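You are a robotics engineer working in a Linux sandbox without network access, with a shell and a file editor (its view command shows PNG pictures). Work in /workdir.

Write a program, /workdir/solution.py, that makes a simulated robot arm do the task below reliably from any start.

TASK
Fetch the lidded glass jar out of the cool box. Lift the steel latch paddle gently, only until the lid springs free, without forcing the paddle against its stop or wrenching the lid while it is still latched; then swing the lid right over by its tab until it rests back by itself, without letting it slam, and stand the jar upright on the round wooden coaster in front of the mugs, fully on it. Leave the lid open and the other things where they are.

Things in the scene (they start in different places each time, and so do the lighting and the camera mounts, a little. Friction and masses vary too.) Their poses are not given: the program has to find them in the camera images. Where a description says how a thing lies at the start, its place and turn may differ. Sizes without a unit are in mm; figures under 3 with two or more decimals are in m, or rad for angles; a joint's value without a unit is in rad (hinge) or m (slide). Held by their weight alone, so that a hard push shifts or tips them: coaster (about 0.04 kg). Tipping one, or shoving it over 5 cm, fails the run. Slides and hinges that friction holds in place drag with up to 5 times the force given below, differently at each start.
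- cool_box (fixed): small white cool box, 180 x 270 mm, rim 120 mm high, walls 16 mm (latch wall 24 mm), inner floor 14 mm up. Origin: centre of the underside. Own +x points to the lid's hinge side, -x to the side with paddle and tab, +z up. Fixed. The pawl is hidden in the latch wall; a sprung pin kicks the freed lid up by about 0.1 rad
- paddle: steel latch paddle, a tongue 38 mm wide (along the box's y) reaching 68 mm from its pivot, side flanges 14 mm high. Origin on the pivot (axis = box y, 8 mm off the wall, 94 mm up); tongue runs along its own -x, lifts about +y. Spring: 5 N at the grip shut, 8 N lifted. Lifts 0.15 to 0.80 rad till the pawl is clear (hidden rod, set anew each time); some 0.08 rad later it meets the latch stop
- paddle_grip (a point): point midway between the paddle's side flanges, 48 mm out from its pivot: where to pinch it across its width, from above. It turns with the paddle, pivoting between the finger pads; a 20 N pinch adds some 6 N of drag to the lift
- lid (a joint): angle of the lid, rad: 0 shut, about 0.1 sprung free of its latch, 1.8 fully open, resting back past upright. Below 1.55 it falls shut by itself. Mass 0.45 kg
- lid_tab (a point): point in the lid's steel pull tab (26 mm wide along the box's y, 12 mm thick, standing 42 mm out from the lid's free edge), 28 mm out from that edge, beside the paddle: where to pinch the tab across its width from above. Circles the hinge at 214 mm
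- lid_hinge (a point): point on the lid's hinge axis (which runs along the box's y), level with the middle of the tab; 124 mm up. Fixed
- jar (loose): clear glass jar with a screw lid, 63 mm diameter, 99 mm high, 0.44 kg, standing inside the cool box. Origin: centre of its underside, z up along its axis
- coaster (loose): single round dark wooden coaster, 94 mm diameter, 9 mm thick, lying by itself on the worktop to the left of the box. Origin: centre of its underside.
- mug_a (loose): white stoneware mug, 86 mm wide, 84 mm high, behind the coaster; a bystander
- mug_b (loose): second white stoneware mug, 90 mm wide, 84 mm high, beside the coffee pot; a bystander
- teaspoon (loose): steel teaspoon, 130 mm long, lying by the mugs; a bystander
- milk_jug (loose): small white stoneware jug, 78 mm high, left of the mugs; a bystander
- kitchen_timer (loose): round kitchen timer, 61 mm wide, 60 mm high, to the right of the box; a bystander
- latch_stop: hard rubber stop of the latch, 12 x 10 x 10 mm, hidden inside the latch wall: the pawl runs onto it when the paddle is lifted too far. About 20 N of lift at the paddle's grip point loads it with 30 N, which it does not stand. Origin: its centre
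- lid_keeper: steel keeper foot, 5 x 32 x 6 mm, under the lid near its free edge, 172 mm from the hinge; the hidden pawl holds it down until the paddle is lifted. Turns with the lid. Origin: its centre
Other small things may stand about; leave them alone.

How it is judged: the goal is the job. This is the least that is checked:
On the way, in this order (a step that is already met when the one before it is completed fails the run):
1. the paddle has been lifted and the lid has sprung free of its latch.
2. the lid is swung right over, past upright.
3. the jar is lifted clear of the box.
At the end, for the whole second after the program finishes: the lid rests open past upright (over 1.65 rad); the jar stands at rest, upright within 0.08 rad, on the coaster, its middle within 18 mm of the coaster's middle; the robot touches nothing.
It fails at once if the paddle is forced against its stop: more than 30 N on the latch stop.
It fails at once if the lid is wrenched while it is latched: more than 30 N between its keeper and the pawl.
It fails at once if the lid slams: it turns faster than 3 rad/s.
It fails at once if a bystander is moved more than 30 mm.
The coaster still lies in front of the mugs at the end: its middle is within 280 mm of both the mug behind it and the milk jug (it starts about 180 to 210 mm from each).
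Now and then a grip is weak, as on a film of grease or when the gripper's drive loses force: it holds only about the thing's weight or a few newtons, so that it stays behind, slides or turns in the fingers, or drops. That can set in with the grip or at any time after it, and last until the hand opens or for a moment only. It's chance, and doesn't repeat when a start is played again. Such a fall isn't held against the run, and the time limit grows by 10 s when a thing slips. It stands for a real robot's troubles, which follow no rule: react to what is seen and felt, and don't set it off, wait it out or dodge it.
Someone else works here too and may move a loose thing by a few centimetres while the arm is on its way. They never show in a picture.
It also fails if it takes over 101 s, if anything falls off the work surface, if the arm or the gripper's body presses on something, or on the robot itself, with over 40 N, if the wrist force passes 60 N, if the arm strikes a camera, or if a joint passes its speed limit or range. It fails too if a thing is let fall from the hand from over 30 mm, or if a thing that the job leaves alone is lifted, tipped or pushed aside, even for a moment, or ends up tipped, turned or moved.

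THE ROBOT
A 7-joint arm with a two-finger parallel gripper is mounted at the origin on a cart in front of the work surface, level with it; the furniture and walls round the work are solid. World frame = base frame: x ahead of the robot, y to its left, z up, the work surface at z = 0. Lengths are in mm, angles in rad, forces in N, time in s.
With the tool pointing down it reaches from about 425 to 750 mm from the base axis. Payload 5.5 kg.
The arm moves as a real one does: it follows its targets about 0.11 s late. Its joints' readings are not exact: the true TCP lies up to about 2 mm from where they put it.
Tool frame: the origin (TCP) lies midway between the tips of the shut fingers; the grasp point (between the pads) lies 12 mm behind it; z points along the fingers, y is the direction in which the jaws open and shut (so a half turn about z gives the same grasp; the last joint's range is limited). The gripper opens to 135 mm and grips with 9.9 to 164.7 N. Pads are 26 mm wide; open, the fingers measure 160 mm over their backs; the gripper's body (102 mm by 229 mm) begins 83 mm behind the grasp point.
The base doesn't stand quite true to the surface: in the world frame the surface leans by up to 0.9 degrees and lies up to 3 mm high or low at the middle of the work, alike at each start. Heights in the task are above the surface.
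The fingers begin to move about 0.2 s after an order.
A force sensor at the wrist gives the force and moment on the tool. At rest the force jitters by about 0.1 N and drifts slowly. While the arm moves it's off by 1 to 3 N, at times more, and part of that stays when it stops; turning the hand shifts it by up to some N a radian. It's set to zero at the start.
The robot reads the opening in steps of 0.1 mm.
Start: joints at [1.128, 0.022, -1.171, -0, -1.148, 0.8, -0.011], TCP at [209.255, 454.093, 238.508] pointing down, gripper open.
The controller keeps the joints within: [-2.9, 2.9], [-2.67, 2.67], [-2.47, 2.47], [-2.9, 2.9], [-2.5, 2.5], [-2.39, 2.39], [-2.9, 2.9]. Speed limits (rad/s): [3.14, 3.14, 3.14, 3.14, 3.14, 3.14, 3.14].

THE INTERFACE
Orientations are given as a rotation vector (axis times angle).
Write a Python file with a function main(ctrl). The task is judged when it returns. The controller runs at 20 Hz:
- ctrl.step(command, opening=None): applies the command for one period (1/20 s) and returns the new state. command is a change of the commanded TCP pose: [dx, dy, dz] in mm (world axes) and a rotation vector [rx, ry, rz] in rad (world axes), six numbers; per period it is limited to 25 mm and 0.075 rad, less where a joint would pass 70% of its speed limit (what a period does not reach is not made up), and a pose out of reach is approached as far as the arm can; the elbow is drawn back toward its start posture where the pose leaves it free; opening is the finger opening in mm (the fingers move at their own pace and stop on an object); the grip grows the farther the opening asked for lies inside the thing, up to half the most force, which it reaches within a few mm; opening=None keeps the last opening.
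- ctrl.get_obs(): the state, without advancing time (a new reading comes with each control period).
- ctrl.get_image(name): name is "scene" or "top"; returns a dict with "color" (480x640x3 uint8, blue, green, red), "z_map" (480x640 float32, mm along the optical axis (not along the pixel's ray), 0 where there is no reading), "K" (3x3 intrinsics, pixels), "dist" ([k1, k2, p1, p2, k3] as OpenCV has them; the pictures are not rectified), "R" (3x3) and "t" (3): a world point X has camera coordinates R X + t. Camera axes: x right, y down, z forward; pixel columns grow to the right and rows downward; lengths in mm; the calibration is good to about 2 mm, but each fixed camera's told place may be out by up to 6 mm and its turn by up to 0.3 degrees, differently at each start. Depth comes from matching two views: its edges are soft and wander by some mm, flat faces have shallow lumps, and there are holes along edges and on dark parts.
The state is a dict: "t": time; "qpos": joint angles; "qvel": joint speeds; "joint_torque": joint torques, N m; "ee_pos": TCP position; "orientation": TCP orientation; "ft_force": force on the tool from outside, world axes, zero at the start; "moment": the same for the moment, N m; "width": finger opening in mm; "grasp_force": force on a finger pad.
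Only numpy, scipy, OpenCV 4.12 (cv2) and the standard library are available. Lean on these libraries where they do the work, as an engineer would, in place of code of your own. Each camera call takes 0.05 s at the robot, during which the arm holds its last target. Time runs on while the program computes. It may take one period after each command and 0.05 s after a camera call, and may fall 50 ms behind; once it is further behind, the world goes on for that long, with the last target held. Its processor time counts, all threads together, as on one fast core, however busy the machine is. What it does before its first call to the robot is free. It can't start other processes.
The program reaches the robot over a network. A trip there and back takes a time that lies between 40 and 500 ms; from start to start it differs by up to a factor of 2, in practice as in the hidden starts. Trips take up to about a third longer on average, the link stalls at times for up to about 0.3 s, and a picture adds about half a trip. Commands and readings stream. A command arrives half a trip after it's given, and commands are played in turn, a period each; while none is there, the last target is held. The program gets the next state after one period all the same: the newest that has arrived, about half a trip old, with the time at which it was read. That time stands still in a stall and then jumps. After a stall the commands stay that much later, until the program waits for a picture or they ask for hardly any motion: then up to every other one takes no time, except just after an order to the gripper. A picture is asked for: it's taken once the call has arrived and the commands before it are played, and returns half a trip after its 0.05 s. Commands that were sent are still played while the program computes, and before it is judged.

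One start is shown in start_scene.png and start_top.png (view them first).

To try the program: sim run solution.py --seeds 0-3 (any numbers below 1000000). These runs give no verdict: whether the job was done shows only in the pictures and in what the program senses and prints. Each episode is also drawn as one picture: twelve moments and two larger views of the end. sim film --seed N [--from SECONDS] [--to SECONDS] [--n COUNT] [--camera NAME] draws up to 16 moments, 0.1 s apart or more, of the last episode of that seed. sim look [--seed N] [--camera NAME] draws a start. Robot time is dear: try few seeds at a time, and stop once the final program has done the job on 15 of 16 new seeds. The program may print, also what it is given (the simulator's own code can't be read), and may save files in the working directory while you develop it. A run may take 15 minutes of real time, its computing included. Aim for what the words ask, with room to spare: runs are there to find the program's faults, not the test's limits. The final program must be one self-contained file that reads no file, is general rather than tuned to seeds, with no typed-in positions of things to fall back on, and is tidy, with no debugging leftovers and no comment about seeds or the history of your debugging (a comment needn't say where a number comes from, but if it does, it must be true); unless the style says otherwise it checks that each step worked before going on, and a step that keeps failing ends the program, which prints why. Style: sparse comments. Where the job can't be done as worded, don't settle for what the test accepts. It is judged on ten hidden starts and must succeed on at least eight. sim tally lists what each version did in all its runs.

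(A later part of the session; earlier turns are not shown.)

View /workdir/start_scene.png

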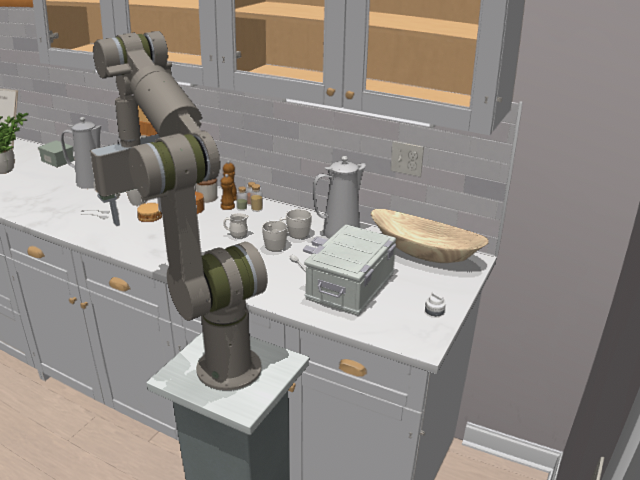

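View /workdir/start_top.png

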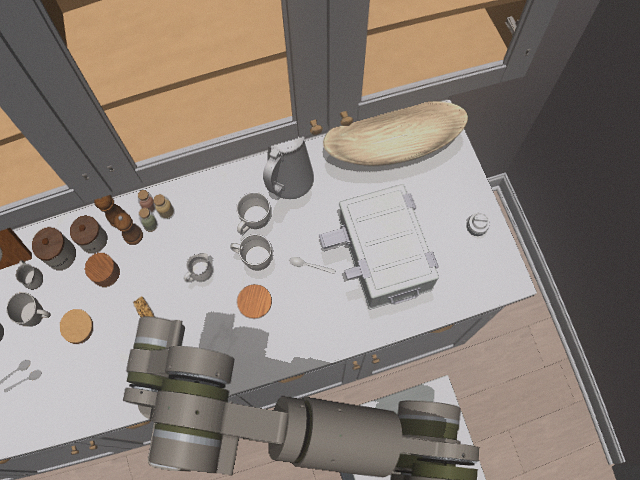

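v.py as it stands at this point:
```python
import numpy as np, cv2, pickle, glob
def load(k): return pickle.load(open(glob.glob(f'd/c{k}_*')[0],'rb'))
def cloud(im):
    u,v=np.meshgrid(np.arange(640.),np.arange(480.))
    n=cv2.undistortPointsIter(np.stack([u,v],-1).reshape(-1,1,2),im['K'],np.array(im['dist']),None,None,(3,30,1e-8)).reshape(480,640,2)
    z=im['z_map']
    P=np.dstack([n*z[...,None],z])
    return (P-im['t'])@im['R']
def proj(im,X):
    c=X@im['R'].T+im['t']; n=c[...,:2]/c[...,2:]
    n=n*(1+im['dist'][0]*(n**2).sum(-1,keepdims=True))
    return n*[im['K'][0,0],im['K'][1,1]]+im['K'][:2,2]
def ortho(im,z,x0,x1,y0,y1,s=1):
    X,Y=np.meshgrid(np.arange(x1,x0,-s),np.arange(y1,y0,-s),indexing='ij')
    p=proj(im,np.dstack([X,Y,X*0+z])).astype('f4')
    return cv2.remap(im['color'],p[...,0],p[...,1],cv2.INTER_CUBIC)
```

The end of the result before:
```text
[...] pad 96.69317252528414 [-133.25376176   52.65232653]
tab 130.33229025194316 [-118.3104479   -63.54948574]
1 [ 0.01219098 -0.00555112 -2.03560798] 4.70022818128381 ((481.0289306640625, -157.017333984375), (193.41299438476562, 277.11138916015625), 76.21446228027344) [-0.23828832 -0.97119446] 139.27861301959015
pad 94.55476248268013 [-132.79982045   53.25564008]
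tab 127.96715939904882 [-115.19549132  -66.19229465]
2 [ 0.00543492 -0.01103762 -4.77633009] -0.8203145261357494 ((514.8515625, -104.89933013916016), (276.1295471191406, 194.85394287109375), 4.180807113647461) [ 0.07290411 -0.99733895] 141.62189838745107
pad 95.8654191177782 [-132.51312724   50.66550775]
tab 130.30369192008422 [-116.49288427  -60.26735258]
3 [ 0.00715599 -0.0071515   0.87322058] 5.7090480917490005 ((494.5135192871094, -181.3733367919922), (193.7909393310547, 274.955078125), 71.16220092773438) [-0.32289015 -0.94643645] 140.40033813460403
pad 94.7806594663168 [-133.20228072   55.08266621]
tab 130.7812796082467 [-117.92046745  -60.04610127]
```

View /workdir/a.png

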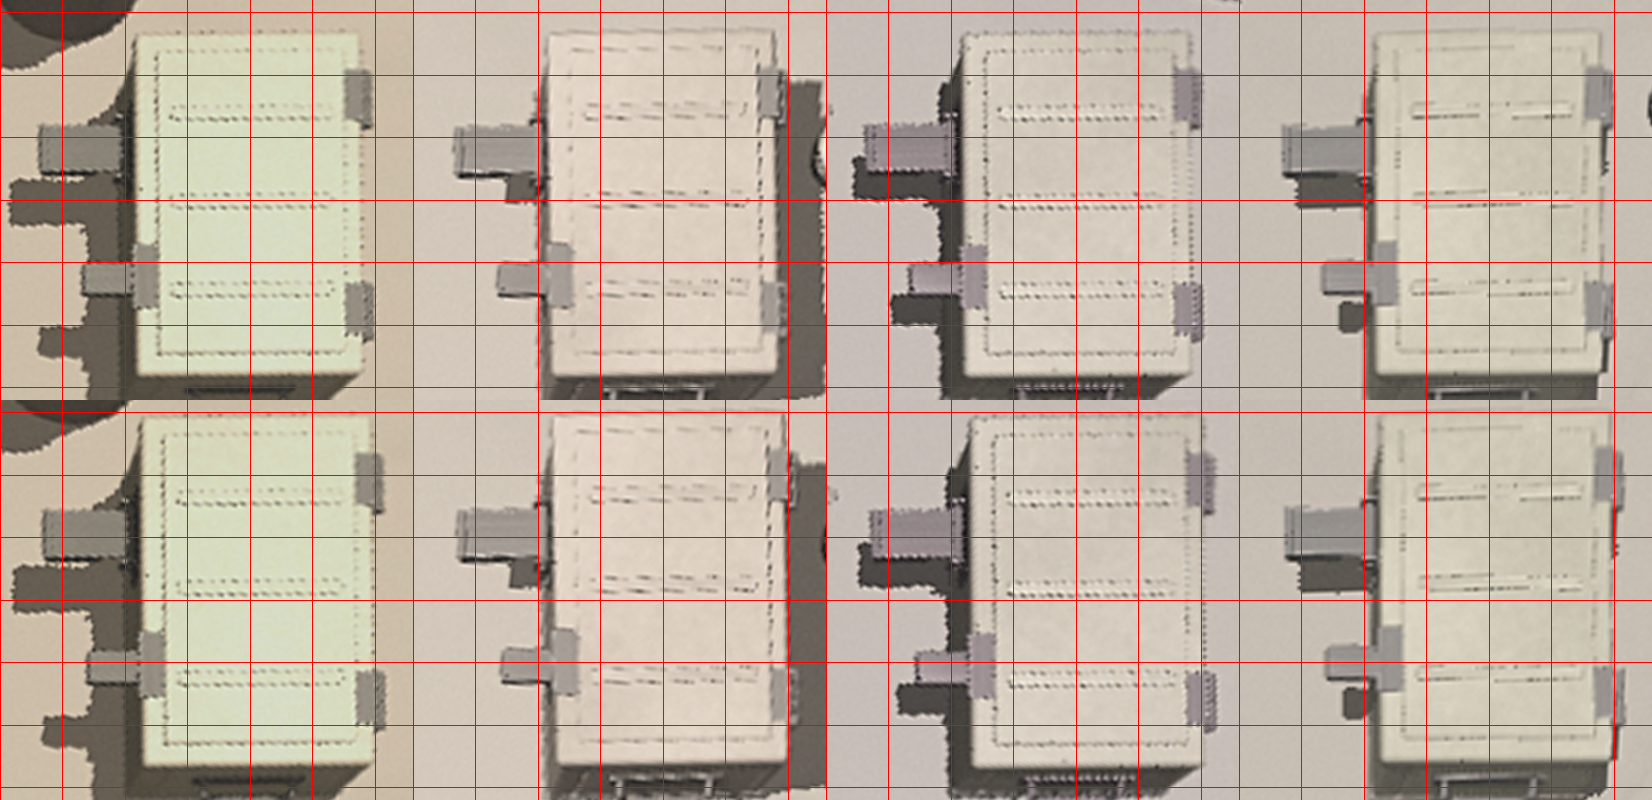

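```bash
cd /workdir; cat > exp1.py <<'E'
import numpy as np, cv2, pickle, time
from scipy import ndimage as ni
from scipy.spatial.transform import Rotation as Ro
def cloud(im):
    u,v=np.meshgrid(np.arange(640.),np.arange(480.))
    n=cv2.undistortPoints(np.stack([u,v],-1).reshape(-1,1,2),im['K'],np.array(im['dist'])).reshape(480,640,2)
    z=im['z_map']
    return (np.dstack([n*z[...,None],z])-im['t'])@im['R']
L=[];IM={}
def main(ctrl):
    try: run(ctrl)
    finally: pickle.dump((L,IM),open('d/e1.pk','wb'))
def run(ctrl):
    im=ctrl.get_image('top');IM['top0']=im;IM['scene0']=ctrl.get_image('scene')
    P=cloud(im); ok=im['z_map']>0
    m=ok&(P[...,0]>300)&(P[...,0]<800)&(abs(P[...,1])<600)&(abs(P[...,2])<25)
    A=np.c_[P[m][:,:2],np.ones(m.sum())];z=P[m][:,2];w=np.ones(len(z),bool)
    for _ in range(3):
        c=np.linalg.lstsq(A[w],z[w],rcond=None)[0];w=abs(A@c-z)<6
    h=P[...,2]-P[...,:2]@c[:2]-c[2]
    m=ok&(h>120)&(h<155)&(P[...,0]>300)&(P[...,0]<800)
    m=cv2.morphologyEx(m.astype('u1'),cv2.MORPH_CLOSE,np.ones((3,3)))
    mo=cv2.morphologyEx(m,cv2.MORPH_OPEN,cv2.getStructuringElement(2,(19,19)))
    l,n=ni.label(mo);b=(l==np.argmax(np.bincount(l.ravel())[1:])+1)&ok
    r=cv2.minAreaRect(P[b][:,:2].astype('f4'))
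    a=np.radians(r[2]);ex=np.array([np.cos(a),np.sin(a),0])
    if r[1][0]>r[1][1]: ex=np.array([-ex[1],ex[0],0])
    if ex[1]>0: ex=-ex
    ez=np.array([0,0,1.]);ey=np.cross(ez,ex)
    B=np.c_[ex,ey,ez];O=np.r_[r[0],0.]
    W=lambda *p:O+B@np.array(p,float)
    o=ctrl.get_obs();S=dict(p=o['ee_pos'].copy(),R=Ro.from_rotvec(o['orientation']),o=o,tag='')
    def step(p,R=None,op=None):
        R=S['R'] if R is None else R
        o=ctrl.step(np.r_[p-S['p'],(R*S['R'].inv()).as_rotvec()],op);S.update(p=p,R=R,o=o)
        L.append((S['tag'],o['t'],B.T@(p-O),B.T@(o['ee_pos']-O),B.T@o['ft_force'],o['width'],o['grasp_force'],op,o['qpos'],B.T@o['moment']));return o
    def move(p,R=None,v=250,op=None):
        R=S['R'] if R is None else R;p0,R0=S['p'],S['R'];rv=(R*R0.inv()).as_rotvec()
        n=int(max(np.linalg.norm(p-p0)/v*30,np.linalg.norm(rv)/.03,8))
        for i in range(1,n+1):
            s=i/n;s=s*s*(3-2*s);step(p0+(p-p0)*s,Ro.from_rotvec(rv*s)*R0,op)
    def wait(n,op=None):
        for _ in range(n): step(S['p'],op=op)
    def touch(d,v,mx):
        wait(8);f0=S['o']['ft_force'].copy()
        for i in range(int(mx/v*20)):
            o=step(S['p']+d*v/20)
            if (o['ft_force']-f0)@-d>4:break
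        wait(10); p=S['o']['ee_pos'].copy()
        move(S['p']-d*8);return B.T@(p-O)
    Rg=Ro.from_matrix(np.c_[ex,-ey,-ez])
    S['tag']='go';move(S['p']+[0,0,60],op=0);move(W(-60,0,290),Rg);move(W(-60,0,153))
    S['tag']='tz';pz=touch(-ez,4,25);print(pz)
    z0=pz[2]-140
    S['tag']='go';move(W(-125,-5,160));move(W(-125,-5,122+z0))
    S['tag']='tx';px=touch(ex,5,40);print(px);x0=px[0]+13+90
    S['tag']='go';move(W(-146+x0,0,160));move(W(-146+x0,52,160),op=75);wait(15)
    IM['top1']=ctrl.get_image('top');IM['scene1']=ctrl.get_image('scene')
    move(W(-146+x0,52,82+z0));wait(10)
    S['tag']='pinch';f0=S['o']['ft_force'].copy();w=75
    while w>30:
        w-=.3 if w<62 else 1.
        o=step(S['p'],op=w)
        if abs((o['ft_force']-f0)@ey)>5 or o['grasp_force']>5:break
    wait(15)
    dy=np.sign((S['o']['ft_force']-f0)@ey)*(S['o']['width']-38)/2;print(dy)
    move(S['p']+ey*dy);wait(5)
    S['tag']='pinch2';w=S['o']['width']+1
    while w>30:
        w-=.1
        o=step(S['p'],op=w)
        if o['grasp_force']>15:break
    wait(15)
    S['tag']='lift';p0=S['p'].copy();th=0
    while th<.9:
        th+=.003
        o=step(p0+48*(ex*(1-np.cos(th))+ez*np.sin(th)))
        t=ez*np.cos(th)+ex*np.sin(th)
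        if -(o['ft_force']-f0)@t>19:break
    print(th);wait(10)
    IM['top2']=ctrl.get_image('top');IM['scene2']=ctrl.get_image('scene')
    S['tag']='lower'
    while th>0:
        th-=.02;step(p0+48*(ex*(1-np.cos(th))+ez*np.sin(th)))
    wait(20,op=70);move(S['p']+ez*100)
    IM['top3']=ctrl.get_image('top');IM['scene3']=ctrl.get_image('scene')
E
sim run exp1.py --seeds 0
python3 -c "
from v import *
D=load(0);P=cloud(D['top'][0]);ok=D['top'][0]['z_map']>0
for z0 in range(150,1300,100):
    m=ok&(P[...,2]>z0)&(P[...,2]<z0+100)&(P[...,0]>400)&(abs(P[...,1])<350)
    if m.sum(): print(z0,np.percentile(P[m][:,0],1))
import matplotlib
"
```

```text
seed 0: ran (47.79 s)
  peaks (forces smoothed over 0.04 s; joint_speed as a share of its limit): {'wrist_N': 17.12, 'joint_speed': 0.21}
  printed:
    [-60.57492665   0.1464573  141.34245656]
    [-106.41150235   -4.53522043  124.00822227]
    -0.025500000000000966
    0.9000000000000007
seed 0 drawn, picture: /workdir/pics/film_5_0.png
1 run
150 550.5109063432886
250 691.9572160624048
350 692.7397975493489
450 646.8804208647858
550 633.6138489820728
650 642.1163934581691
750 644.4238260244117
850 643.192816802064
Traceback (most recent call last):
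  File "<string>", line 7, in <module>
    import matplotlib
ModuleNotFoundError: No module named 'matplotlib'
```

View /workdir/pics/film_5_0.png

```bash
cd /workdir; python3 -c "
import pickle,numpy as np,cv2
np.set_printoptions(precision=2,suppress=True,linewidth=200)
L,IM=pickle.load(open('d/e1.pk','rb'))
for tag,a,st in (('tz',-45,1),('tx',-45,1),('pinch',-35,1),('pinch2',-40,1),('lift',0,4),('lower',0,4)):
    R=[l for l in L if l[0]==tag]
    print(tag)
    for l in R[a::st]: print('%.2f'%l[1],l[2],l[3],l[4],l[5],'%.1f'%l[6],l[7] and round(l[7],1))
print(L[-30][8])
cv2.imwrite('a.png',np.vstack([np.hstack([IM[n+str(i)]['color'] for i in (1,2,3)]) for n in ('top','scene')]))
"
```

View /workdir/a.png

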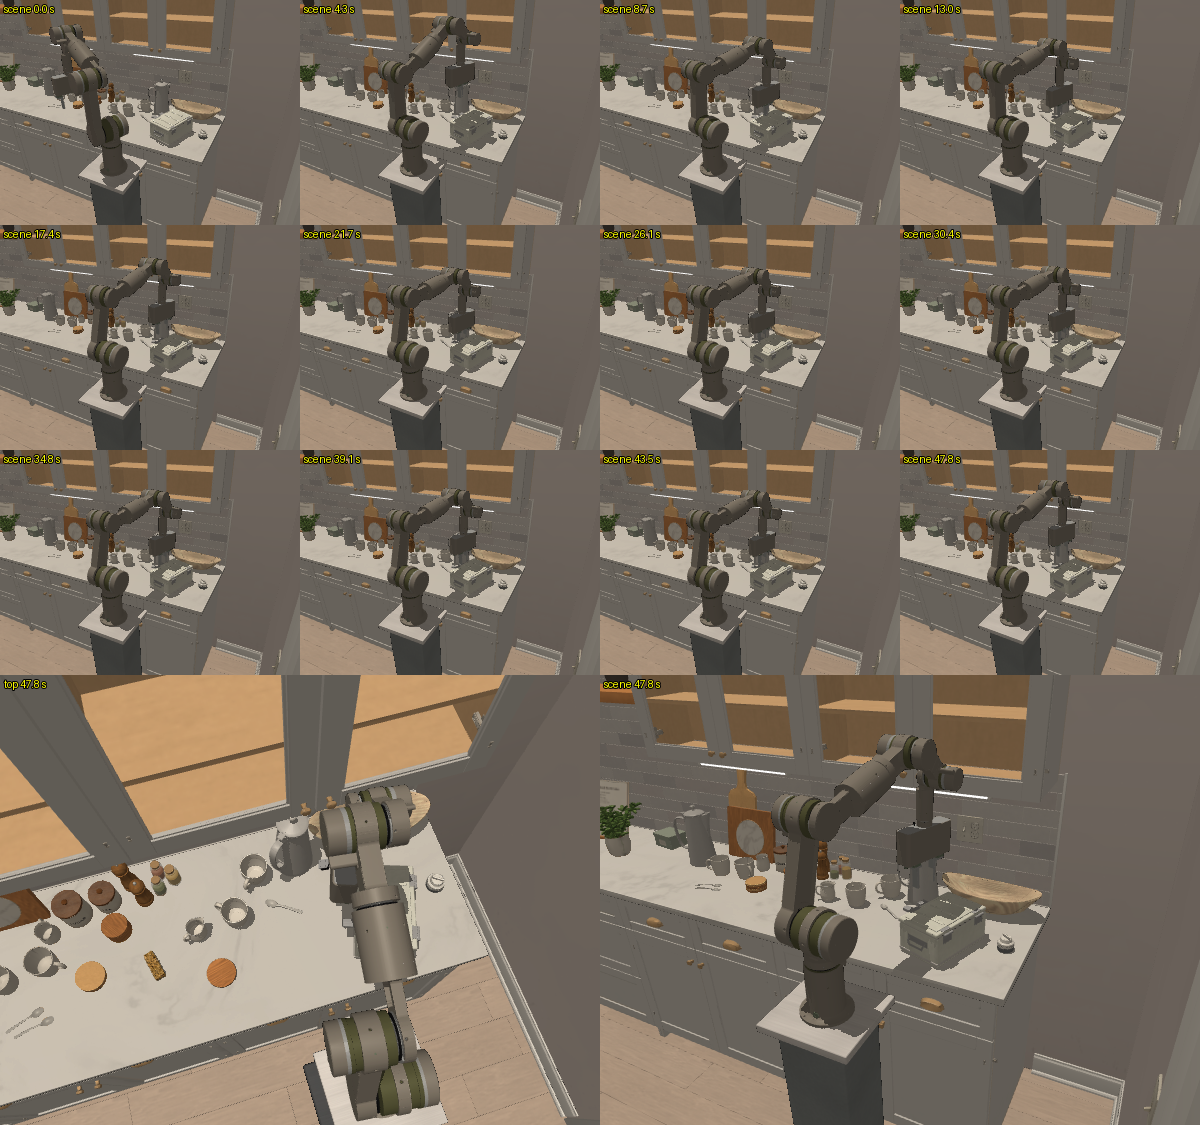

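```text
tz
7.93 [-60.   -0.  144.8] [-60.54   0.08 146.32] [-0.53 -0.69 -0.31] 0.41100000000000003 0.0 None
7.99 [-60.   -0.  144.6] [-60.54   0.08 146.09] [ 0.01 -0.88 -0.29] 0.41100000000000003 0.0 None
8.04 [-60.   -0.  144.4] [-60.54   0.09 145.9 ] [-0.36 -0.96 -0.27] 0.41100000000000003 0.0 None
8.08 [-60.   -0.  144.2] [-60.54   0.09 145.73] [-0.42 -0.68 -0.2 ] 0.41100000000000003 0.0 None
8.13 [-60.  -0. 144.] [-60.54   0.08 145.54] [-0.25 -0.7  -0.39] 0.41100000000000003 0.0 None
8.18 [-60.   -0.  143.8] [-60.54   0.09 145.34] [-0.22 -0.78 -0.11] 0.41100000000000003 0.0 None
8.23 [-60.   -0.  143.6] [-60.54   0.09 145.14] [-0.19 -0.83  0.11] 0.41100000000000003 0.0 None
8.28 [-60.   -0.  143.4] [-60.54   0.09 144.95] [-0.1  -0.97 -0.09] 0.41100000000000003 0.0 None
8.34 [-60.   -0.  143.2] [-60.54   0.09 144.72] [ 0.02 -1.12  0.4 ] 0.41100000000000003 0.0 None
8.38 [-60.  -0. 143.] [-60.55   0.09 144.57] [-0.02 -1.18  0.16] 0.41100000000000003 0.0 None
8.43 [-60.   -0.  142.8] [-60.54   0.09 144.37] [ 0.26 -1.15  0.13] 0.41100000000000003 0.0 None
8.48 [-60.   -0.  142.6] [-60.55   0.09 144.18] [ 0.08 -0.95  0.18] 0.41100000000000003 0.0 None
8.53 [-60.   -0.  142.4] [-60.55   0.1  143.99] [-0.19 -1.04  0.01] 0.41100000000000003 0.0 None
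8.58 [-60.   -0.  142.2] [-60.54   0.1  143.79] [-0.21 -1.06 -0.09] 0.41100000000000003 0.0 None
8.64 [-60.  -0. 142.] [-60.55   0.1  143.56] [ 0.27 -1.12 -0.03] 0.41100000000000003 0.0 None
8.69 [-60.   -0.  141.8] [-60.54   0.11 143.38] [ 0.08 -1.16  0.03] 0.41100000000000003 0.0 None
8.74 [-60.   -0.  141.6] [-60.54   0.11 143.17] [ 0.11 -1.01  0.08] 0.41100000000000003 0.0 None
8.78 [-60.   -0.  141.4] [-60.54   0.11 143.02] [-0.14 -0.83 -0.08] 0.41100000000000003 0.0 None
8.83 [-60.   -0.  141.2] [-60.55   0.11 142.83] [ 0.04 -1.12 -0.07] 0.41100000000000003 0.0 None
8.88 [-60.  -0. 141.] [-60.55   0.11 142.63] [-0.   -1.13 -0.17] 0.41100000000000003 0.0 None
8.94 [-60.   -0.  140.8] [-60.55   0.1  142.4 ] [ 0.14 -1.06 -0.08] 0.41100000000000003 0.0 None
8.99 [-60.   -0.  140.6] [-60.55   0.12 142.21] [ 0.2  -1.13  0.21] 0.41100000000000003 0.0 None
9.04 [-60.   -0.  140.4] [-60.55   0.12 142.03] [ 0.28 -1.32  1.01] 0.41100000000000003 0.6 None
9.09 [-60.   -0.  140.2] [-60.55   0.12 141.92] [ 0.06 -2.    3.33] 0.41100000000000003 1.6 None
9.13 [-60.  -0. 140.] [-60.56   0.12 141.82] [-0.24 -1.95  3.38] 0.41100000000000003 1.7 None
9.19 [-60.   -0.  139.8] [-60.56   0.14 141.61] [-0.52 -1.97  3.53] 0.41100000000000003 1.7 None
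9.24 [-60.   -0.  139.6] [-60.57   0.14 141.45] [-1.15 -3.    7.52] 0.41100000000000003 3.8 None
9.28 [-60.   -0.  139.6] [-60.57   0.14 141.43] [-1.27 -3.19  9.79] 0.41100000000000003 4.8 None
9.33 [-60.   -0.  139.6] [-60.56   0.15 141.4 ] [-1.4  -3.7  12.18] 0.41100000000000003 6.1 None
9.39 [-60.   -0.  139.6] [-60.57   0.15 141.36] [-1.49 -4.39 15.13] 0.41100000000000003 7.5 None
9.44 [-60.   -0.  139.6] [-60.57   0.15 141.35] [-1.37 -4.7  16.53] 0.41100000000000003 8.1 None
9.45 [-60.   -0.  139.6] [-60.56   0.15 141.36] [-1.4  -4.59 16.24] 0.41100000000000003 8.1 None
9.54 [-60.   -0.  139.6] [-60.56   0.15 141.35] [-1.4  -4.69 16.36] 0.41100000000000003 8.2 None
9.59 [-60.   -0.  139.6] [-60.57   0.15 141.35] [-1.37 -4.7  16.46] 0.41100000000000003 8.2 None
9.64 [-60.   -0.  139.6] [-60.57   0.15 141.34] [-1.32 -4.57 16.47] 0.41100000000000003 8.2 None
9.69 [-60.   -0.  139.6] [-60.57   0.15 141.35] [-1.57 -4.73 16.53] 0.41100000000000003 8.2 None
9.74 [-60.   -0.  139.6] [-60.57   0.15 141.34] [-1.29 -5.12 16.63] 0.41100000000000003 8.3 None
9.79 [-60.    -0.   139.94] [-60.57   0.15 141.35] [-1.43 -4.93 16.58] 0.41100000000000003 8.3 None
9.84 [-60.    -0.   140.85] [-60.57   0.16 141.35] [-1.2  -4.78 16.8 ] 0.41100000000000003 8.3 None
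9.89 [-60.    -0.   142.13] [-60.57   0.16 141.34] [-1.14 -4.96 16.73] 0.41100000000000003 8.3 None
9.93 [-60.   -0.  143.6] [-60.57   0.16 141.35] [-1.33 -5.05 16.65] 0.41100000000000003 8.4 None
9.99 [-60.    -0.   145.07] [-60.57   0.16 141.34] [-1.36 -4.92 16.8 ] 0.41100000000000003 8.4 None
10.03 [-60.    -0.   146.35] [-60.56   0.16 141.35] [-1.36 -4.84 16.68] 0.41100000000000003 8.4 None
10.09 [-60.    -0.   147.26] [-60.57   0.16 141.34] [-1.25 -4.98 16.88] 0.41100000000000003 8.4 None
10.14 [-60.   -0.  147.6] [-60.57   0.16 141.34] [-1.33 -5.07 16.83] 0.41100000000000003 8.4 None
tx
13.99 [-111.75   -5.    123.34] [-113.49   -4.82  123.89] [ 0.06 -1.47  0.28] 0.41100000000000003 0.0 None
14.04 [-111.5    -5.    123.34] [-113.25   -4.86  123.88] [-0.25 -1.47 -0.05] 0.41100000000000003 0.0 None
14.08 [-111.25   -5.    123.34] [-113.02   -4.87  123.88] [-0.1  -1.43  0.17] 0.41100000000000003 0.0 None
14.13 [-111.     -5.    123.34] [-112.77   -4.9   123.88] [-0.14 -1.34 -0.1 ] 0.41100000000000003 0.0 None
14.19 [-110.75   -5.    123.34] [-112.48   -4.92  123.88] [ 0.1  -1.29  0.  ] 0.41100000000000003 0.0 None
14.24 [-110.5    -5.    123.34] [-112.22   -4.95  123.88] [-0.05 -1.37  0.06] 0.41100000000000003 0.0 None
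14.28 [-110.25   -5.    123.34] [-112.     -4.96  123.89] [-0.01 -1.46 -0.08] 0.41100000000000003 0.0 None
14.33 [-110.     -5.    123.34] [-111.76   -4.98  123.88] [ 0.01 -1.34 -0.04] 0.41100000000000003 0.0 None
14.39 [-109.75   -5.    123.34] [-111.47   -5.    123.89] [ 0.09 -1.31 -0.08] 0.41100000000000003 0.0 None
14.44 [-109.5    -5.    123.34] [-111.2    -5.03  123.88] [ 0.07 -1.17 -0.16] 0.41100000000000003 0.0 None
14.48 [-109.25   -5.    123.34] [-111.     -5.05  123.88] [ 0.14 -1.26  0.  ] 0.41100000000000003 0.0 None
14.54 [-109.     -5.    123.34] [-110.71   -5.07  123.88] [ 0.3  -1.24 -0.03] 0.41100000000000003 0.0 None
14.58 [-108.75   -5.    123.34] [-110.49   -5.09  123.88] [ 0.03 -1.17 -0.4 ] 0.41100000000000003 0.0 None
14.63 [-108.5    -5.    123.34] [-110.24   -5.1   123.89] [ 0.48 -1.13 -0.25] 0.41100000000000003 0.0 None
14.69 [-108.25   -5.    123.34] [-109.94   -5.13  123.87] [ 0.11 -1.21 -0.3 ] 0.41100000000000003 0.0 None
14.73 [-108.     -5.    123.34] [-109.72   -5.13  123.89] [ 0.15 -1.15 -0.24] 0.41100000000000003 0.0 None
14.78 [-107.75   -5.    123.34] [-109.47   -5.16  123.88] [ 0.06 -1.23 -0.14] 0.41100000000000003 0.0 None
14.84 [-107.5    -5.    123.34] [-109.18   -5.17  123.89] [ 0.24 -1.21 -0.35] 0.41100000000000003 0.0 None
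14.89 [-107.25   -5.    123.34] [-108.8    -5.19  123.88] [ 0.11 -1.11 -0.09] 0.41100000000000003 0.0 None
14.93 [-107.     -5.    123.34] [-108.36   -5.15  123.89] [ 0.37 -0.83 -0.58] 0.41100000000000003 0.0 None
14.98 [-106.75   -5.    123.34] [-107.77   -5.12  123.91] [ 0.17 -1.31 -0.37] 0.41100000000000003 0.0 None
15.03 [-106.5    -5.    123.34] [-107.51   -5.13  123.91] [ 0.17 -1.09 -0.13] 0.41100000000000003 0.0 None
15.09 [-106.25   -5.    123.34] [-107.21   -5.16  123.91] [ 0.04 -1.4   0.02] 0.41100000000000003 0.0 None
15.14 [-106.     -5.    123.34] [-107.     -4.96  123.9 ] [ 0.13 -1.6  -0.2 ] 0.41100000000000003 0.0 None
15.18 [-105.75   -5.    123.34] [-106.84   -4.6   123.89] [ 0.04 -1.21 -0.11] 0.41100000000000003 0.0 None
15.24 [-105.5    -5.    123.34] [-106.58   -4.51  123.91] [-0.17 -1.11 -0.12] 0.41100000000000003 0.4 None
15.29 [-105.25   -5.    123.34] [-106.52   -4.5   123.92] [-4.9  -1.4  -0.28] 0.41100000000000003 2.5 None
15.34 [-105.25   -5.    123.34] [-106.48   -4.5   123.94] [-6.99 -1.3  -0.51] 0.41100000000000003 3.7 None
15.39 [-105.25   -5.    123.34] [-106.46   -4.51  123.95] [-9.07 -1.04 -0.6 ] 0.41100000000000003 4.7 None
15.43 [-105.25   -5.    123.34] [-106.43   -4.51  123.97] [-10.9   -0.97  -0.89] 0.41100000000000003 5.6 None
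15.48 [-105.25   -5.    123.34] [-106.42   -4.53  123.99] [-12.67  -1.06  -1.  ] 0.41100000000000003 6.5 None
15.53 [-105.25   -5.    123.34] [-106.41   -4.52  124.01] [-12.73  -0.64  -1.3 ] 0.41100000000000003 6.6 None
15.58 [-105.25   -5.    123.34] [-106.42   -4.54  124.  ] [-12.77  -0.42  -1.36] 0.41100000000000003 6.6 None
15.63 [-105.25   -5.    123.34] [-106.41   -4.53  124.  ] [-12.83  -0.3   -1.49] 0.41100000000000003 6.6 None
15.69 [-105.25   -5.    123.34] [-106.41   -4.53  124.  ] [-12.66  -0.46  -1.48] 0.41100000000000003 6.6 None
15.73 [-105.25   -5.    123.34] [-106.41   -4.53  124.01] [-12.81  -0.38  -1.36] 0.41100000000000003 6.6 None
15.79 [-105.25   -5.    123.34] [-106.41   -4.54  124.01] [-12.88  -0.19  -1.42] 0.41100000000000003 6.6 None
15.83 [-105.59   -5.    123.34] [-106.42   -4.54  124.  ] [-12.89  -0.33  -1.3 ] 0.41100000000000003 6.6 None
15.88 [-106.5    -5.    123.34] [-106.41   -4.54  124.01] [-12.73  -0.15  -1.46] 0.41100000000000003 6.6 None
15.94 [-107.78   -5.    123.34] [-106.42   -4.53  124.01] [-12.9   -0.32  -1.4 ] 0.41100000000000003 6.6 None
15.99 [-109.25   -5.    123.34] [-106.42   -4.54  124.01] [-12.71  -0.34  -1.33] 0.41100000000000003 6.6 None
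16.03 [-110.72   -5.    123.34] [-106.41   -4.53  124.01] [-12.73  -0.21  -1.31] 0.41100000000000003 6.6 None
16.09 [-112.     -5.    123.34] [-106.41   -4.53  124.02] [-12.74  -0.28  -1.24] 0.41100000000000003 6.6 None
16.13 [-112.91   -5.    123.34] [-106.41   -4.53  124.01] [-12.71  -0.33  -1.32] 0.41100000000000003 6.6 None
16.19 [-113.25   -5.    123.34] [-106.5    -4.56  124.01] [-4.92  1.35 -1.64] 0.41100000000000003 2.6 None
pinch
23.61 [-149.41   52.     83.34] [-150.02   51.98   83.22] [-0.13 -1.14 -0.13] 40.552 0.0 38.5
23.66 [-149.41   52.     83.34] [-150.01   51.98   83.23] [-0.09 -1.09 -0.16] 40.278 0.0 38.2
23.70 [-149.41   52.     83.34] [-150.03   51.98   83.23] [-0.   -0.85  0.02] 40.004 0.2 37.9
23.75 [-149.41   52.     83.34] [-150.03   52.05   83.25] [-0.17  1.06 -0.87] 39.730000000000004 1.1 37.6
23.80 [-149.41   52.     83.34] [-150.04   52.13   83.25] [-0.34  3.81 -1.61] 39.455999999999996 2.3 37.3
23.81 [-149.41   52.     83.34] [-150.05   52.12   83.24] [-0.4   3.91 -1.77] 39.319 2.6 37.0
23.90 [-149.41   52.     83.34] [-149.96   52.31   83.28] [-5.74  8.42 -4.17] 38.908 4.7 36.7
23.95 [-149.41   52.     83.34] [-149.99   52.5    83.27] [-4.05  6.88 -3.83] 38.497 3.8 None
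24.01 [-149.41   52.     83.34] [-149.99   52.62   83.27] [-3.35  7.32 -4.28] 38.223 9.4 None
24.06 [-149.41   52.     83.34] [-150.     52.63   83.26] [-3.28  7.51 -4.71] 38.086 20.6 None
24.06 [-149.41   52.     83.34] [-150.     52.63   83.26] [-3.28  7.51 -4.71] 38.086 20.6 None
24.06 [-149.41   52.     83.34] [-150.     52.63   83.26] [-3.28  7.51 -4.71] 38.086 20.6 None
24.06 [-149.41   52.     83.34] [-150.     52.63   83.26] [-3.28  7.51 -4.71] 38.086 20.6 None
24.06 [-149.41   52.     83.34] [-150.     52.63   83.26] [-3.28  7.51 -4.71] 38.086 20.6 None
24.31 [-149.41   52.     83.34] [-150.01   52.66   83.28] [-3.23  8.19 -4.91] 37.949 52.3 None
24.36 [-149.41   52.     83.34] [-150.     52.65   83.26] [-3.38  8.22 -4.94] 37.949 52.3 None
24.40 [-149.41   52.     83.34] [-150.     52.65   83.27] [-3.25  8.32 -4.93] 37.949 52.3 None
24.46 [-149.41   52.     83.34] [-150.01   52.65   83.27] [-3.22  8.33 -4.9 ] 37.949 52.3 None
24.51 [-149.41   52.     83.34] [-150.     52.65   83.27] [-3.16  8.36 -4.76] 37.949 52.3 None
24.56 [-149.41   52.     83.34] [-150.     52.66   83.28] [-3.32  8.27 -4.93] 37.949 52.3 None
24.60 [-149.41   52.     83.34] [-150.01   52.65   83.28] [-3.39  8.36 -4.83] 37.949 52.3 None
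24.66 [-149.41   52.     83.34] [-150.     52.65   83.28] [-3.52  8.3  -4.91] 37.949 52.3 None
24.71 [-149.41   52.     83.34] [-150.     52.65   83.27] [-3.24  8.35 -4.87] 37.949 52.3 None
24.76 [-149.41   52.     83.34] [-150.     52.66   83.27] [-3.39  8.1  -4.84] 37.949 52.3 None
24.81 [-149.41   51.99   83.34] [-150.     52.65   83.27] [-3.26  8.14 -4.85] 37.949 52.3 None
24.86 [-149.41   51.99   83.34] [-150.02   52.65   83.27] [-3.44  8.48 -4.81] 37.949 52.3 None
24.90 [-149.41   51.98   83.34] [-150.01   52.65   83.27] [-3.29  8.39 -4.84] 37.949 52.3 None
24.96 [-149.41   51.98   83.34] [-150.     52.66   83.27] [-3.29  8.08 -4.88] 37.949 52.3 None
25.00 [-149.41   51.98   83.34] [-150.     52.66   83.27] [-3.33  8.15 -4.82] 37.949 52.3 None
25.06 [-149.41   51.97   83.34] [-150.     52.65   83.27] [-3.26  8.34 -4.68] 37.949 52.3 None
25.10 [-149.41   51.97   83.34] [-150.     52.66   83.28] [-3.11  8.24 -4.79] 37.949 52.3 None
25.15 [-149.41   51.97   83.34] [-150.01   52.66   83.27] [-3.29  8.32 -4.96] 37.949 52.3 None
25.21 [-149.41   51.97   83.34] [-150.     52.66   83.28] [-3.44  8.22 -4.63] 37.949 52.3 None
25.25 [-149.41   51.97   83.34] [-150.     52.65   83.27] [-3.24  8.37 -4.91] 37.949 52.3 None
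25.31 [-149.41   51.97   83.34] [-150.01   52.65   83.27] [-3.31  8.36 -4.62] 37.949 52.3 None
pinch2
25.36 [-149.41   51.97   83.34] [-150.     52.66   83.27] [-3.39  8.37 -4.98] 37.949 52.3 38.8
25.41 [-149.41   51.97   83.34] [-150.01   52.66   83.27] [-3.5   8.17 -4.89] 37.949 52.3 None
25.46 [-149.41   51.97   83.34] [-150.     52.65   83.27] [-3.25  7.99 -4.96] 37.949 52.3 None
25.50 [-149.41   51.97   83.34] [-150.01   52.65   83.27] [-3.47  8.17 -4.89] 37.949 52.3 None
25.55 [-149.41   51.97   83.34] [-150.01   52.65   83.27] [-3.08  8.27 -4.83] 37.949 52.3 None
25.61 [-149.41   51.97   83.34] [-150.01   52.66   83.27] [-3.35  8.36 -4.85] 37.949 52.3 None
25.66 [-149.41   51.97   83.34] [-150.     52.66   83.28] [-3.43  8.27 -4.93] 37.949 52.3 None
25.71 [-149.41   51.97   83.34] [-149.97   52.54   83.26] [-2.29  3.83 -2.93] 38.634 2.5 None
25.75 [-149.41   51.97   83.34] [-149.96   52.48   83.25] [-2.06  2.44 -2.06] 38.771 1.8 None
25.80 [-149.41   51.97   83.34] [-149.96   52.47   83.25] [-1.91  1.67 -1.97] 38.908 1.4 None
25.86 [-149.41   51.97   83.34] [-149.96   52.47   83.25] [-2.11  1.5  -1.76] 38.908 1.3 None
25.90 [-149.41   51.97   83.34] [-149.96   52.46   83.25] [-2.1  1.5 -1.7] 38.908 1.3 None
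25.96 [-149.41   51.97   83.34] [-149.96   52.46   83.24] [-1.81  1.45 -1.8 ] 38.908 1.3 None
26.01 [-149.41   51.97   83.34] [-149.95   52.46   83.24] [-1.88  1.6  -1.84] 38.908 1.3 None
26.06 [-149.41   51.97   83.34] [-149.95   52.47   83.24] [-1.51  1.47 -1.24] 38.908 1.3 None
26.09 [-149.41   51.97   83.34] [-149.95   52.46   83.24] [-1.5   1.52 -1.53] 38.908 1.2 None
lift
26.16 [-149.41   51.97   83.49] [-149.95   52.45   83.24] [-1.51  1.5  -1.63] 38.908 1.3 None
26.36 [-149.41   51.97   84.06] [-149.94   52.5    83.34] [-0.21 -0.09 -1.3 ] 38.908 0.5 None
26.56 [-149.39   51.97   84.64] [-149.32   53.01   84.06] [-0.   -1.41 -0.39] 38.908 0.1 None
26.75 [-149.38   51.97   85.21] [-149.21   52.54   84.55] [ 0.37 -0.39 -0.91] 38.908 0.3 None
26.92 [-149.35   51.97   85.79] [-149.21   52.51   84.96] [ 0.41  0.14 -1.41] 38.908 0.6 None
27.16 [-149.32   51.97   86.36] [-149.2    52.48   85.46] [ 0.24  1.25 -2.34] 38.908 1.1 None
27.36 [-149.28   51.97   86.94] [-149.2    52.45   85.86] [ 0.22  1.9  -3.24] 38.908 1.3 None
27.55 [-149.23   51.97   87.51] [-149.18   52.42   87.35] [-0.07  2.59 -3.37] 38.908 1.8 None
27.76 [-149.18   51.97   88.09] [-149.17   52.39   88.01] [-0.19  3.04 -3.97] 38.908 2.1 None
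27.95 [-149.12   51.97   88.66] [-149.17   52.37   88.54] [ 0.17  3.59 -4.18] 38.908 2.4 None
28.15 [-149.05   51.97   89.23] [-149.16   52.34   89.1 ] [-0.03  4.02 -5.01] 38.908 2.6 None
28.36 [-148.97   51.97   89.8 ] [-149.16   52.35   89.7 ] [-0.11  4.   -4.54] 38.908 2.6 None
28.42 [-148.89   51.97   90.37] [-149.15   52.34   89.86] [-0.05  3.7  -4.42] 38.908 2.6 None
28.76 [-148.81   51.97   90.94] [-149.15   52.33   90.51] [-0.22  4.27 -4.72] 38.908 2.6 None
28.96 [-148.71   51.97   91.51] [-149.15   52.31   91.04] [-0.14  4.58 -4.75] 38.908 2.7 None
29.16 [-148.61   51.97   92.08] [-149.15   52.32   91.68] [ 0.28  4.51 -4.42] 38.908 2.5 None
29.36 [-148.5    51.97   92.64] [-149.15   52.27   92.09] [-0.19  5.69 -5.69] 38.908 3.2 None
29.55 [-148.39   51.97   93.21] [-149.15   52.28   92.83] [ 0.09  4.82 -6.12] 38.908 3.0 None
29.76 [-148.27   51.97   93.77] [-149.01   52.33   93.68] [-2.26  3.62 -3.51] 38.908 2.3 None
29.96 [-148.14   51.97   94.33] [-148.68   52.34   94.16] [-2.7   3.44 -2.99] 38.908 2.1 None
30.15 [-148.     51.97   94.89] [-148.35   52.32   94.83] [-1.6   3.86 -3.83] 38.908 2.5 None
30.35 [-147.86   51.97   95.45] [-148.14   52.29   95.42] [-1.39  4.69 -4.66] 38.908 2.7 None
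30.55 [-147.71   51.97   96.01] [-148.     52.3    95.85] [-1.08  4.23 -4.19] 38.908 2.5 None
30.76 [-147.56   51.97   96.56] [-147.77   52.25   96.41] [-2.6   5.05 -4.32] 38.908 3.1 None
30.95 [-147.39   51.97   97.11] [-147.58   52.3    96.77] [-1.66  3.51 -2.9 ] 38.908 2.3 None
31.16 [-147.22   51.97   97.66] [-147.33   52.22   97.56] [-1.75  4.87 -4.92] 38.908 3.1 None
31.35 [-147.05   51.97   98.21] [-147.13   52.24   98.26] [-1.21  4.14 -3.66] 38.908 2.4 None
31.55 [-146.87   51.97   98.76] [-146.96   52.19   98.66] [-2.16  5.2  -4.15] 38.908 3.1 None
31.76 [-146.68   51.97   99.3 ] [-146.78   52.24   99.04] [-1.65  3.38 -3.02] 38.908 2.3 None
31.82 [-146.48   51.97   99.85] [-146.7    52.17   99.31] [-1.38  4.71 -3.46] 38.908 2.7 None
32.16 [-146.28   51.97  100.39] [-146.35   52.13  100.38] [-1.35  3.72 -2.97] 38.908 2.3 None
32.36 [-146.08   51.97  100.92] [-146.34   51.93  100.83] [ 1.07  5.07 -3.94] 38.908 3.0 None
32.55 [-145.86   51.97  101.46] [-146.3    51.3   101.65] [0.32 0.13 0.66] 38.908 0.5 None
32.75 [-145.64   51.97  101.99] [-146.4    51.47  101.93] [ 0.15 -0.89  0.26] 38.908 0.0 None
32.96 [-145.41   51.97  102.52] [-146.03   51.3   102.41] [ 0.32 -1.24 -0.23] 38.908 0.0 None
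33.15 [-145.18   51.97  103.05] [-145.7    51.75  102.8 ] [-0.13 -1.15  0.21] 38.908 0.0 None
33.36 [-144.94   51.97  103.57] [-145.62   52.17  103.22] [-0.01 -0.98  0.14] 38.908 0.0 None
33.56 [-144.7    51.97  104.09] [-145.4    51.95  103.93] [-0.02 -0.54  0.18] 38.908 0.0 None
33.75 [-144.44   51.97  104.61] [-145.16   51.89  104.7 ] [-0.01 -0.88 -0.32] 38.908 0.0 None
33.95 [-144.19   51.97  105.12] [-145.     52.25  105.05] [ 0.13 -1.16  0.15] 38.908 0.0 None
34.16 [-143.92   51.97  105.64] [-144.63   51.83  105.37] [ 0.21 -1.27  0.3 ] 38.908 0.0 None
34.35 [-143.65   51.97  106.14] [-144.36   51.74  106.04] [ 0.04 -0.78 -0.05] 38.908 0.0 None
34.55 [-143.37   51.97  106.65] [-144.22   52.31  106.8 ] [ 0.12 -1.07  0.35] 38.908 0.0 None
34.75 [-143.09   51.97  107.15] [-143.84   51.85  107.12] [-0.2  -1.03  0.4 ] 38.908 0.0 None
34.95 [-142.8    51.97  107.65] [-143.64   52.2   107.43] [ 0.   -0.89  0.21] 38.908 0.0 None
35.15 [-142.51   51.97  108.14] [-143.32   52.02  107.92] [ 0.13 -0.87 -0.06] 38.908 0.0 None
35.36 [-142.21   51.97  108.64] [-142.97   51.87  108.79] [ 0.17 -1.1   0.13] 38.908 0.0 None
35.55 [-141.9    51.97  109.12] [-142.76   52.29  109.2 ] [ 0.33 -1.06 -0.03] 38.908 0.0 None
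35.75 [-141.59   51.97  109.61] [-142.46   52.3   109.49] [ 0.3  -1.22 -0.36] 38.908 0.0 None
35.95 [-141.27   51.97  110.09] [-142.02   51.61  109.68] [ 0.25 -1.4   0.21] 38.908 0.0 None
36.16 [-140.95   51.97  110.56] [-141.76   51.96  110.51] [ 0.28 -1.58 -0.25] 38.908 0.0 None
36.35 [-140.62   51.97  111.04] [-141.52   52.29  111.22] [ 0.63 -1.3   0.01] 38.908 0.0 None
36.56 [-140.28   51.97  111.5 ] [-141.11   51.99  111.44] [ 0.13 -1.04 -0.07] 38.908 0.0 None
36.76 [-139.94   51.97  111.97] [-140.77   51.94  111.64] [ 0.07 -1.35  0.03] 38.908 0.0 None
36.95 [-139.59   51.97  112.43] [-140.41   51.79  112.42] [-0.46 -1.01  0.25] 38.908 0.0 None
37.16 [-139.24   51.97  112.89] [-140.13   52.16  113.14] [ 0.01 -1.12  0.28] 38.908 0.0 None
37.35 [-138.89   51.97  113.34] [-139.82   52.27  113.35] [ 0.31 -1.14  0.24] 38.908 0.0 None
37.54 [-138.52   51.97  113.79] [-139.45   52.17  113.51] [ 0.28 -0.   -0.06] 38.908 0.0 None
37.76 [-138.15   51.97  114.23] [-138.98   51.78  114.29] [ 0.54 -0.88  0.35] 38.908 0.0 None
37.96 [-137.78   51.97  114.67] [-138.74   52.36  114.94] [ 0.23 -0.83  0.15] 38.908 0.0 None
38.16 [-137.4    51.97  115.1 ] [-138.38   52.42  115.19] [ 0.31 -1.02 -0.17] 38.908 0.0 None
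38.36 [-137.02   51.97  115.53] [-137.84   51.6   115.34] [ 0.3  -0.59  0.08] 38.908 0.0 None
38.55 [-136.63   51.97  115.96] [-137.53   51.94  115.93] [ 0.06 -1.11  0.  ] 38.908 0.0 None
38.76 [-136.24   51.97  116.38] [-137.21   52.31  116.52] [ 0.15 -0.61  0.09] 38.908 0.0 None
38.95 [-135.84   51.97  116.79] [-136.74   51.88  117.  ] [-0.48 -0.72 -0.19] 38.908 0.0 None
39.16 [-135.43   51.97  117.2 ] [-136.32   51.83  117.12] [-0.45 -1.19 -0.23] 38.908 0.0 None
39.34 [-135.03   51.97  117.61] [-135.99   52.09  117.31] [-0.42 -1.16 -0.12] 38.908 0.0 None
39.55 [-134.61   51.97  118.01] [-135.6    52.22  118.09] [-0.27 -0.82 -0.28] 38.908 0.0 None
39.76 [-134.19   51.97  118.4 ] [-135.1    51.87  118.67] [-0.03 -1.2   0.29] 38.908 0.0 None
39.96 [-133.77   51.97  118.8 ] [-134.73   52.1   118.84] [-0.45 -1.39  0.04] 38.908 0.0 None
40.15 [-133.34   51.97  119.18] [-134.37   52.32  119.  ] [-0.27 -1.35 -0.26] 38.908 0.0 None
40.36 [-132.91   51.97  119.56] [-133.78   51.54  119.72] [-0.22 -1.13 -0.04] 38.908 0.0 None
40.56 [-132.47   51.97  119.94] [-133.43   52.02  120.21] [-0.28 -1.04  0.2 ] 38.908 0.0 None
40.76 [-132.03   51.97  120.31] [-133.07   52.36  120.49] [-0.44 -1.19  0.07] 38.908 0.0 None
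40.96 [-131.59   51.97  120.67] [-132.64   52.45  120.63] [-0.37 -0.57  0.23] 38.908 0.0 None
41.14 [-131.25   51.97  120.94] [-132.06   51.55  121.09] [-0.27 -1.06  0.06] 38.908 0.0 None
41.36 [-131.25   51.97  120.94] [-131.65   51.72  121.41] [-0.17 -1.05 -0.32] 38.908 0.0 None
41.55 [-131.25   51.97  120.94] [-131.69   52.14  121.88] [-0.33 -1.31 -0.19] 38.908 0.0 None
lower
42.14 [-131.99   51.97  120.34] [-131.71   52.19  121.95] [-0.38 -1.3  -0.39] 38.908 0.0 None
42.33 [-134.85   51.97  117.78] [-131.7    52.19  121.95] [-0.17 -1.32 -0.54] 38.908 0.0 None
42.53 [-137.5    51.97  114.99] [-132.26   52.08  121.95] [ 0.19 -1.4  -0.26] 38.908 0.0 None
42.73 [-139.91   51.97  112.01] [-136.05   51.16  120.99] [ 0.01 -1.49 -0.17] 38.908 0.0 None
42.94 [-142.08   51.97  108.84] [-139.83   51.87  114.88] [ 0.05 -1.53 -0.46] 38.908 0.0 None
43.13 [-143.99   51.97  105.51] [-142.22   51.82  110.35] [ 0.15 -1.1   0.03] 38.908 0.0 None
43.34 [-145.62   51.97  102.03] [-144.3    51.9   106.42] [-0.04 -1.32 -0.14] 38.908 0.0 None
43.54 [-146.97   51.97   98.44] [-145.95   51.96  102.83] [ 0.02 -1.32 -0.17] 38.908 0.0 None
43.73 [-148.04   51.97   94.75] [-147.29   52.42   99.59] [-0.35 -1.47  0.42] 38.908 0.1 None
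43.88 [-148.8    51.97   90.99] [-148.11   52.4    96.92] [0.53 0.52 1.01] 38.908 0.6 None
44.13 [-149.26   51.97   87.18] [-148.96   52.4    93.45] [0.83 1.07 1.85] 38.908 1.0 None
44.34 [-149.41   51.97   83.34] [-149.52   52.42   90.06] [0.55 0.76 1.77] 38.908 1.3 None
44.53 [-149.4    51.97   82.38] [-149.86   52.43   86.39] [-0.21  2.07  2.75] 38.908 1.6 70
44.73 [-149.4    51.97   82.38] [-149.92   52.4    83.2 ] [0.01 2.25 2.87] 38.908 1.9 70
44.94 [-149.4    51.97   82.38] [-149.8    51.8    82.54] [ 0.01 -1.28 -0.23] 57.54 0.0 70
45.14 [-149.4    51.97   82.38] [-149.79   51.77   82.51] [ 0.19 -1.18 -0.22] 69.87 0.0 70
45.33 [-149.4    51.97   82.38] [-149.79   51.76   82.49] [ 0.16 -1.05 -0.26] 70.007 0.0 70
45.54 [-149.4    51.97   98.01] [-149.79   51.76   82.51] [ 0.19 -0.99 -0.29] 70.007 0.0 None
45.74 [-149.4    51.97  144.77] [-149.94   52.42   89.53] [-0.34 -0.95 -2.18] 70.007 0.0 None
45.94 [-149.4    51.97  180.41] [-149.81   51.86  131.1 ] [ 0.08 -0.85 -1.1 ] 70.007 0.0 None
[-0.11  0.28 -1.22  0.   -0.98  0.66 -1.35]
```

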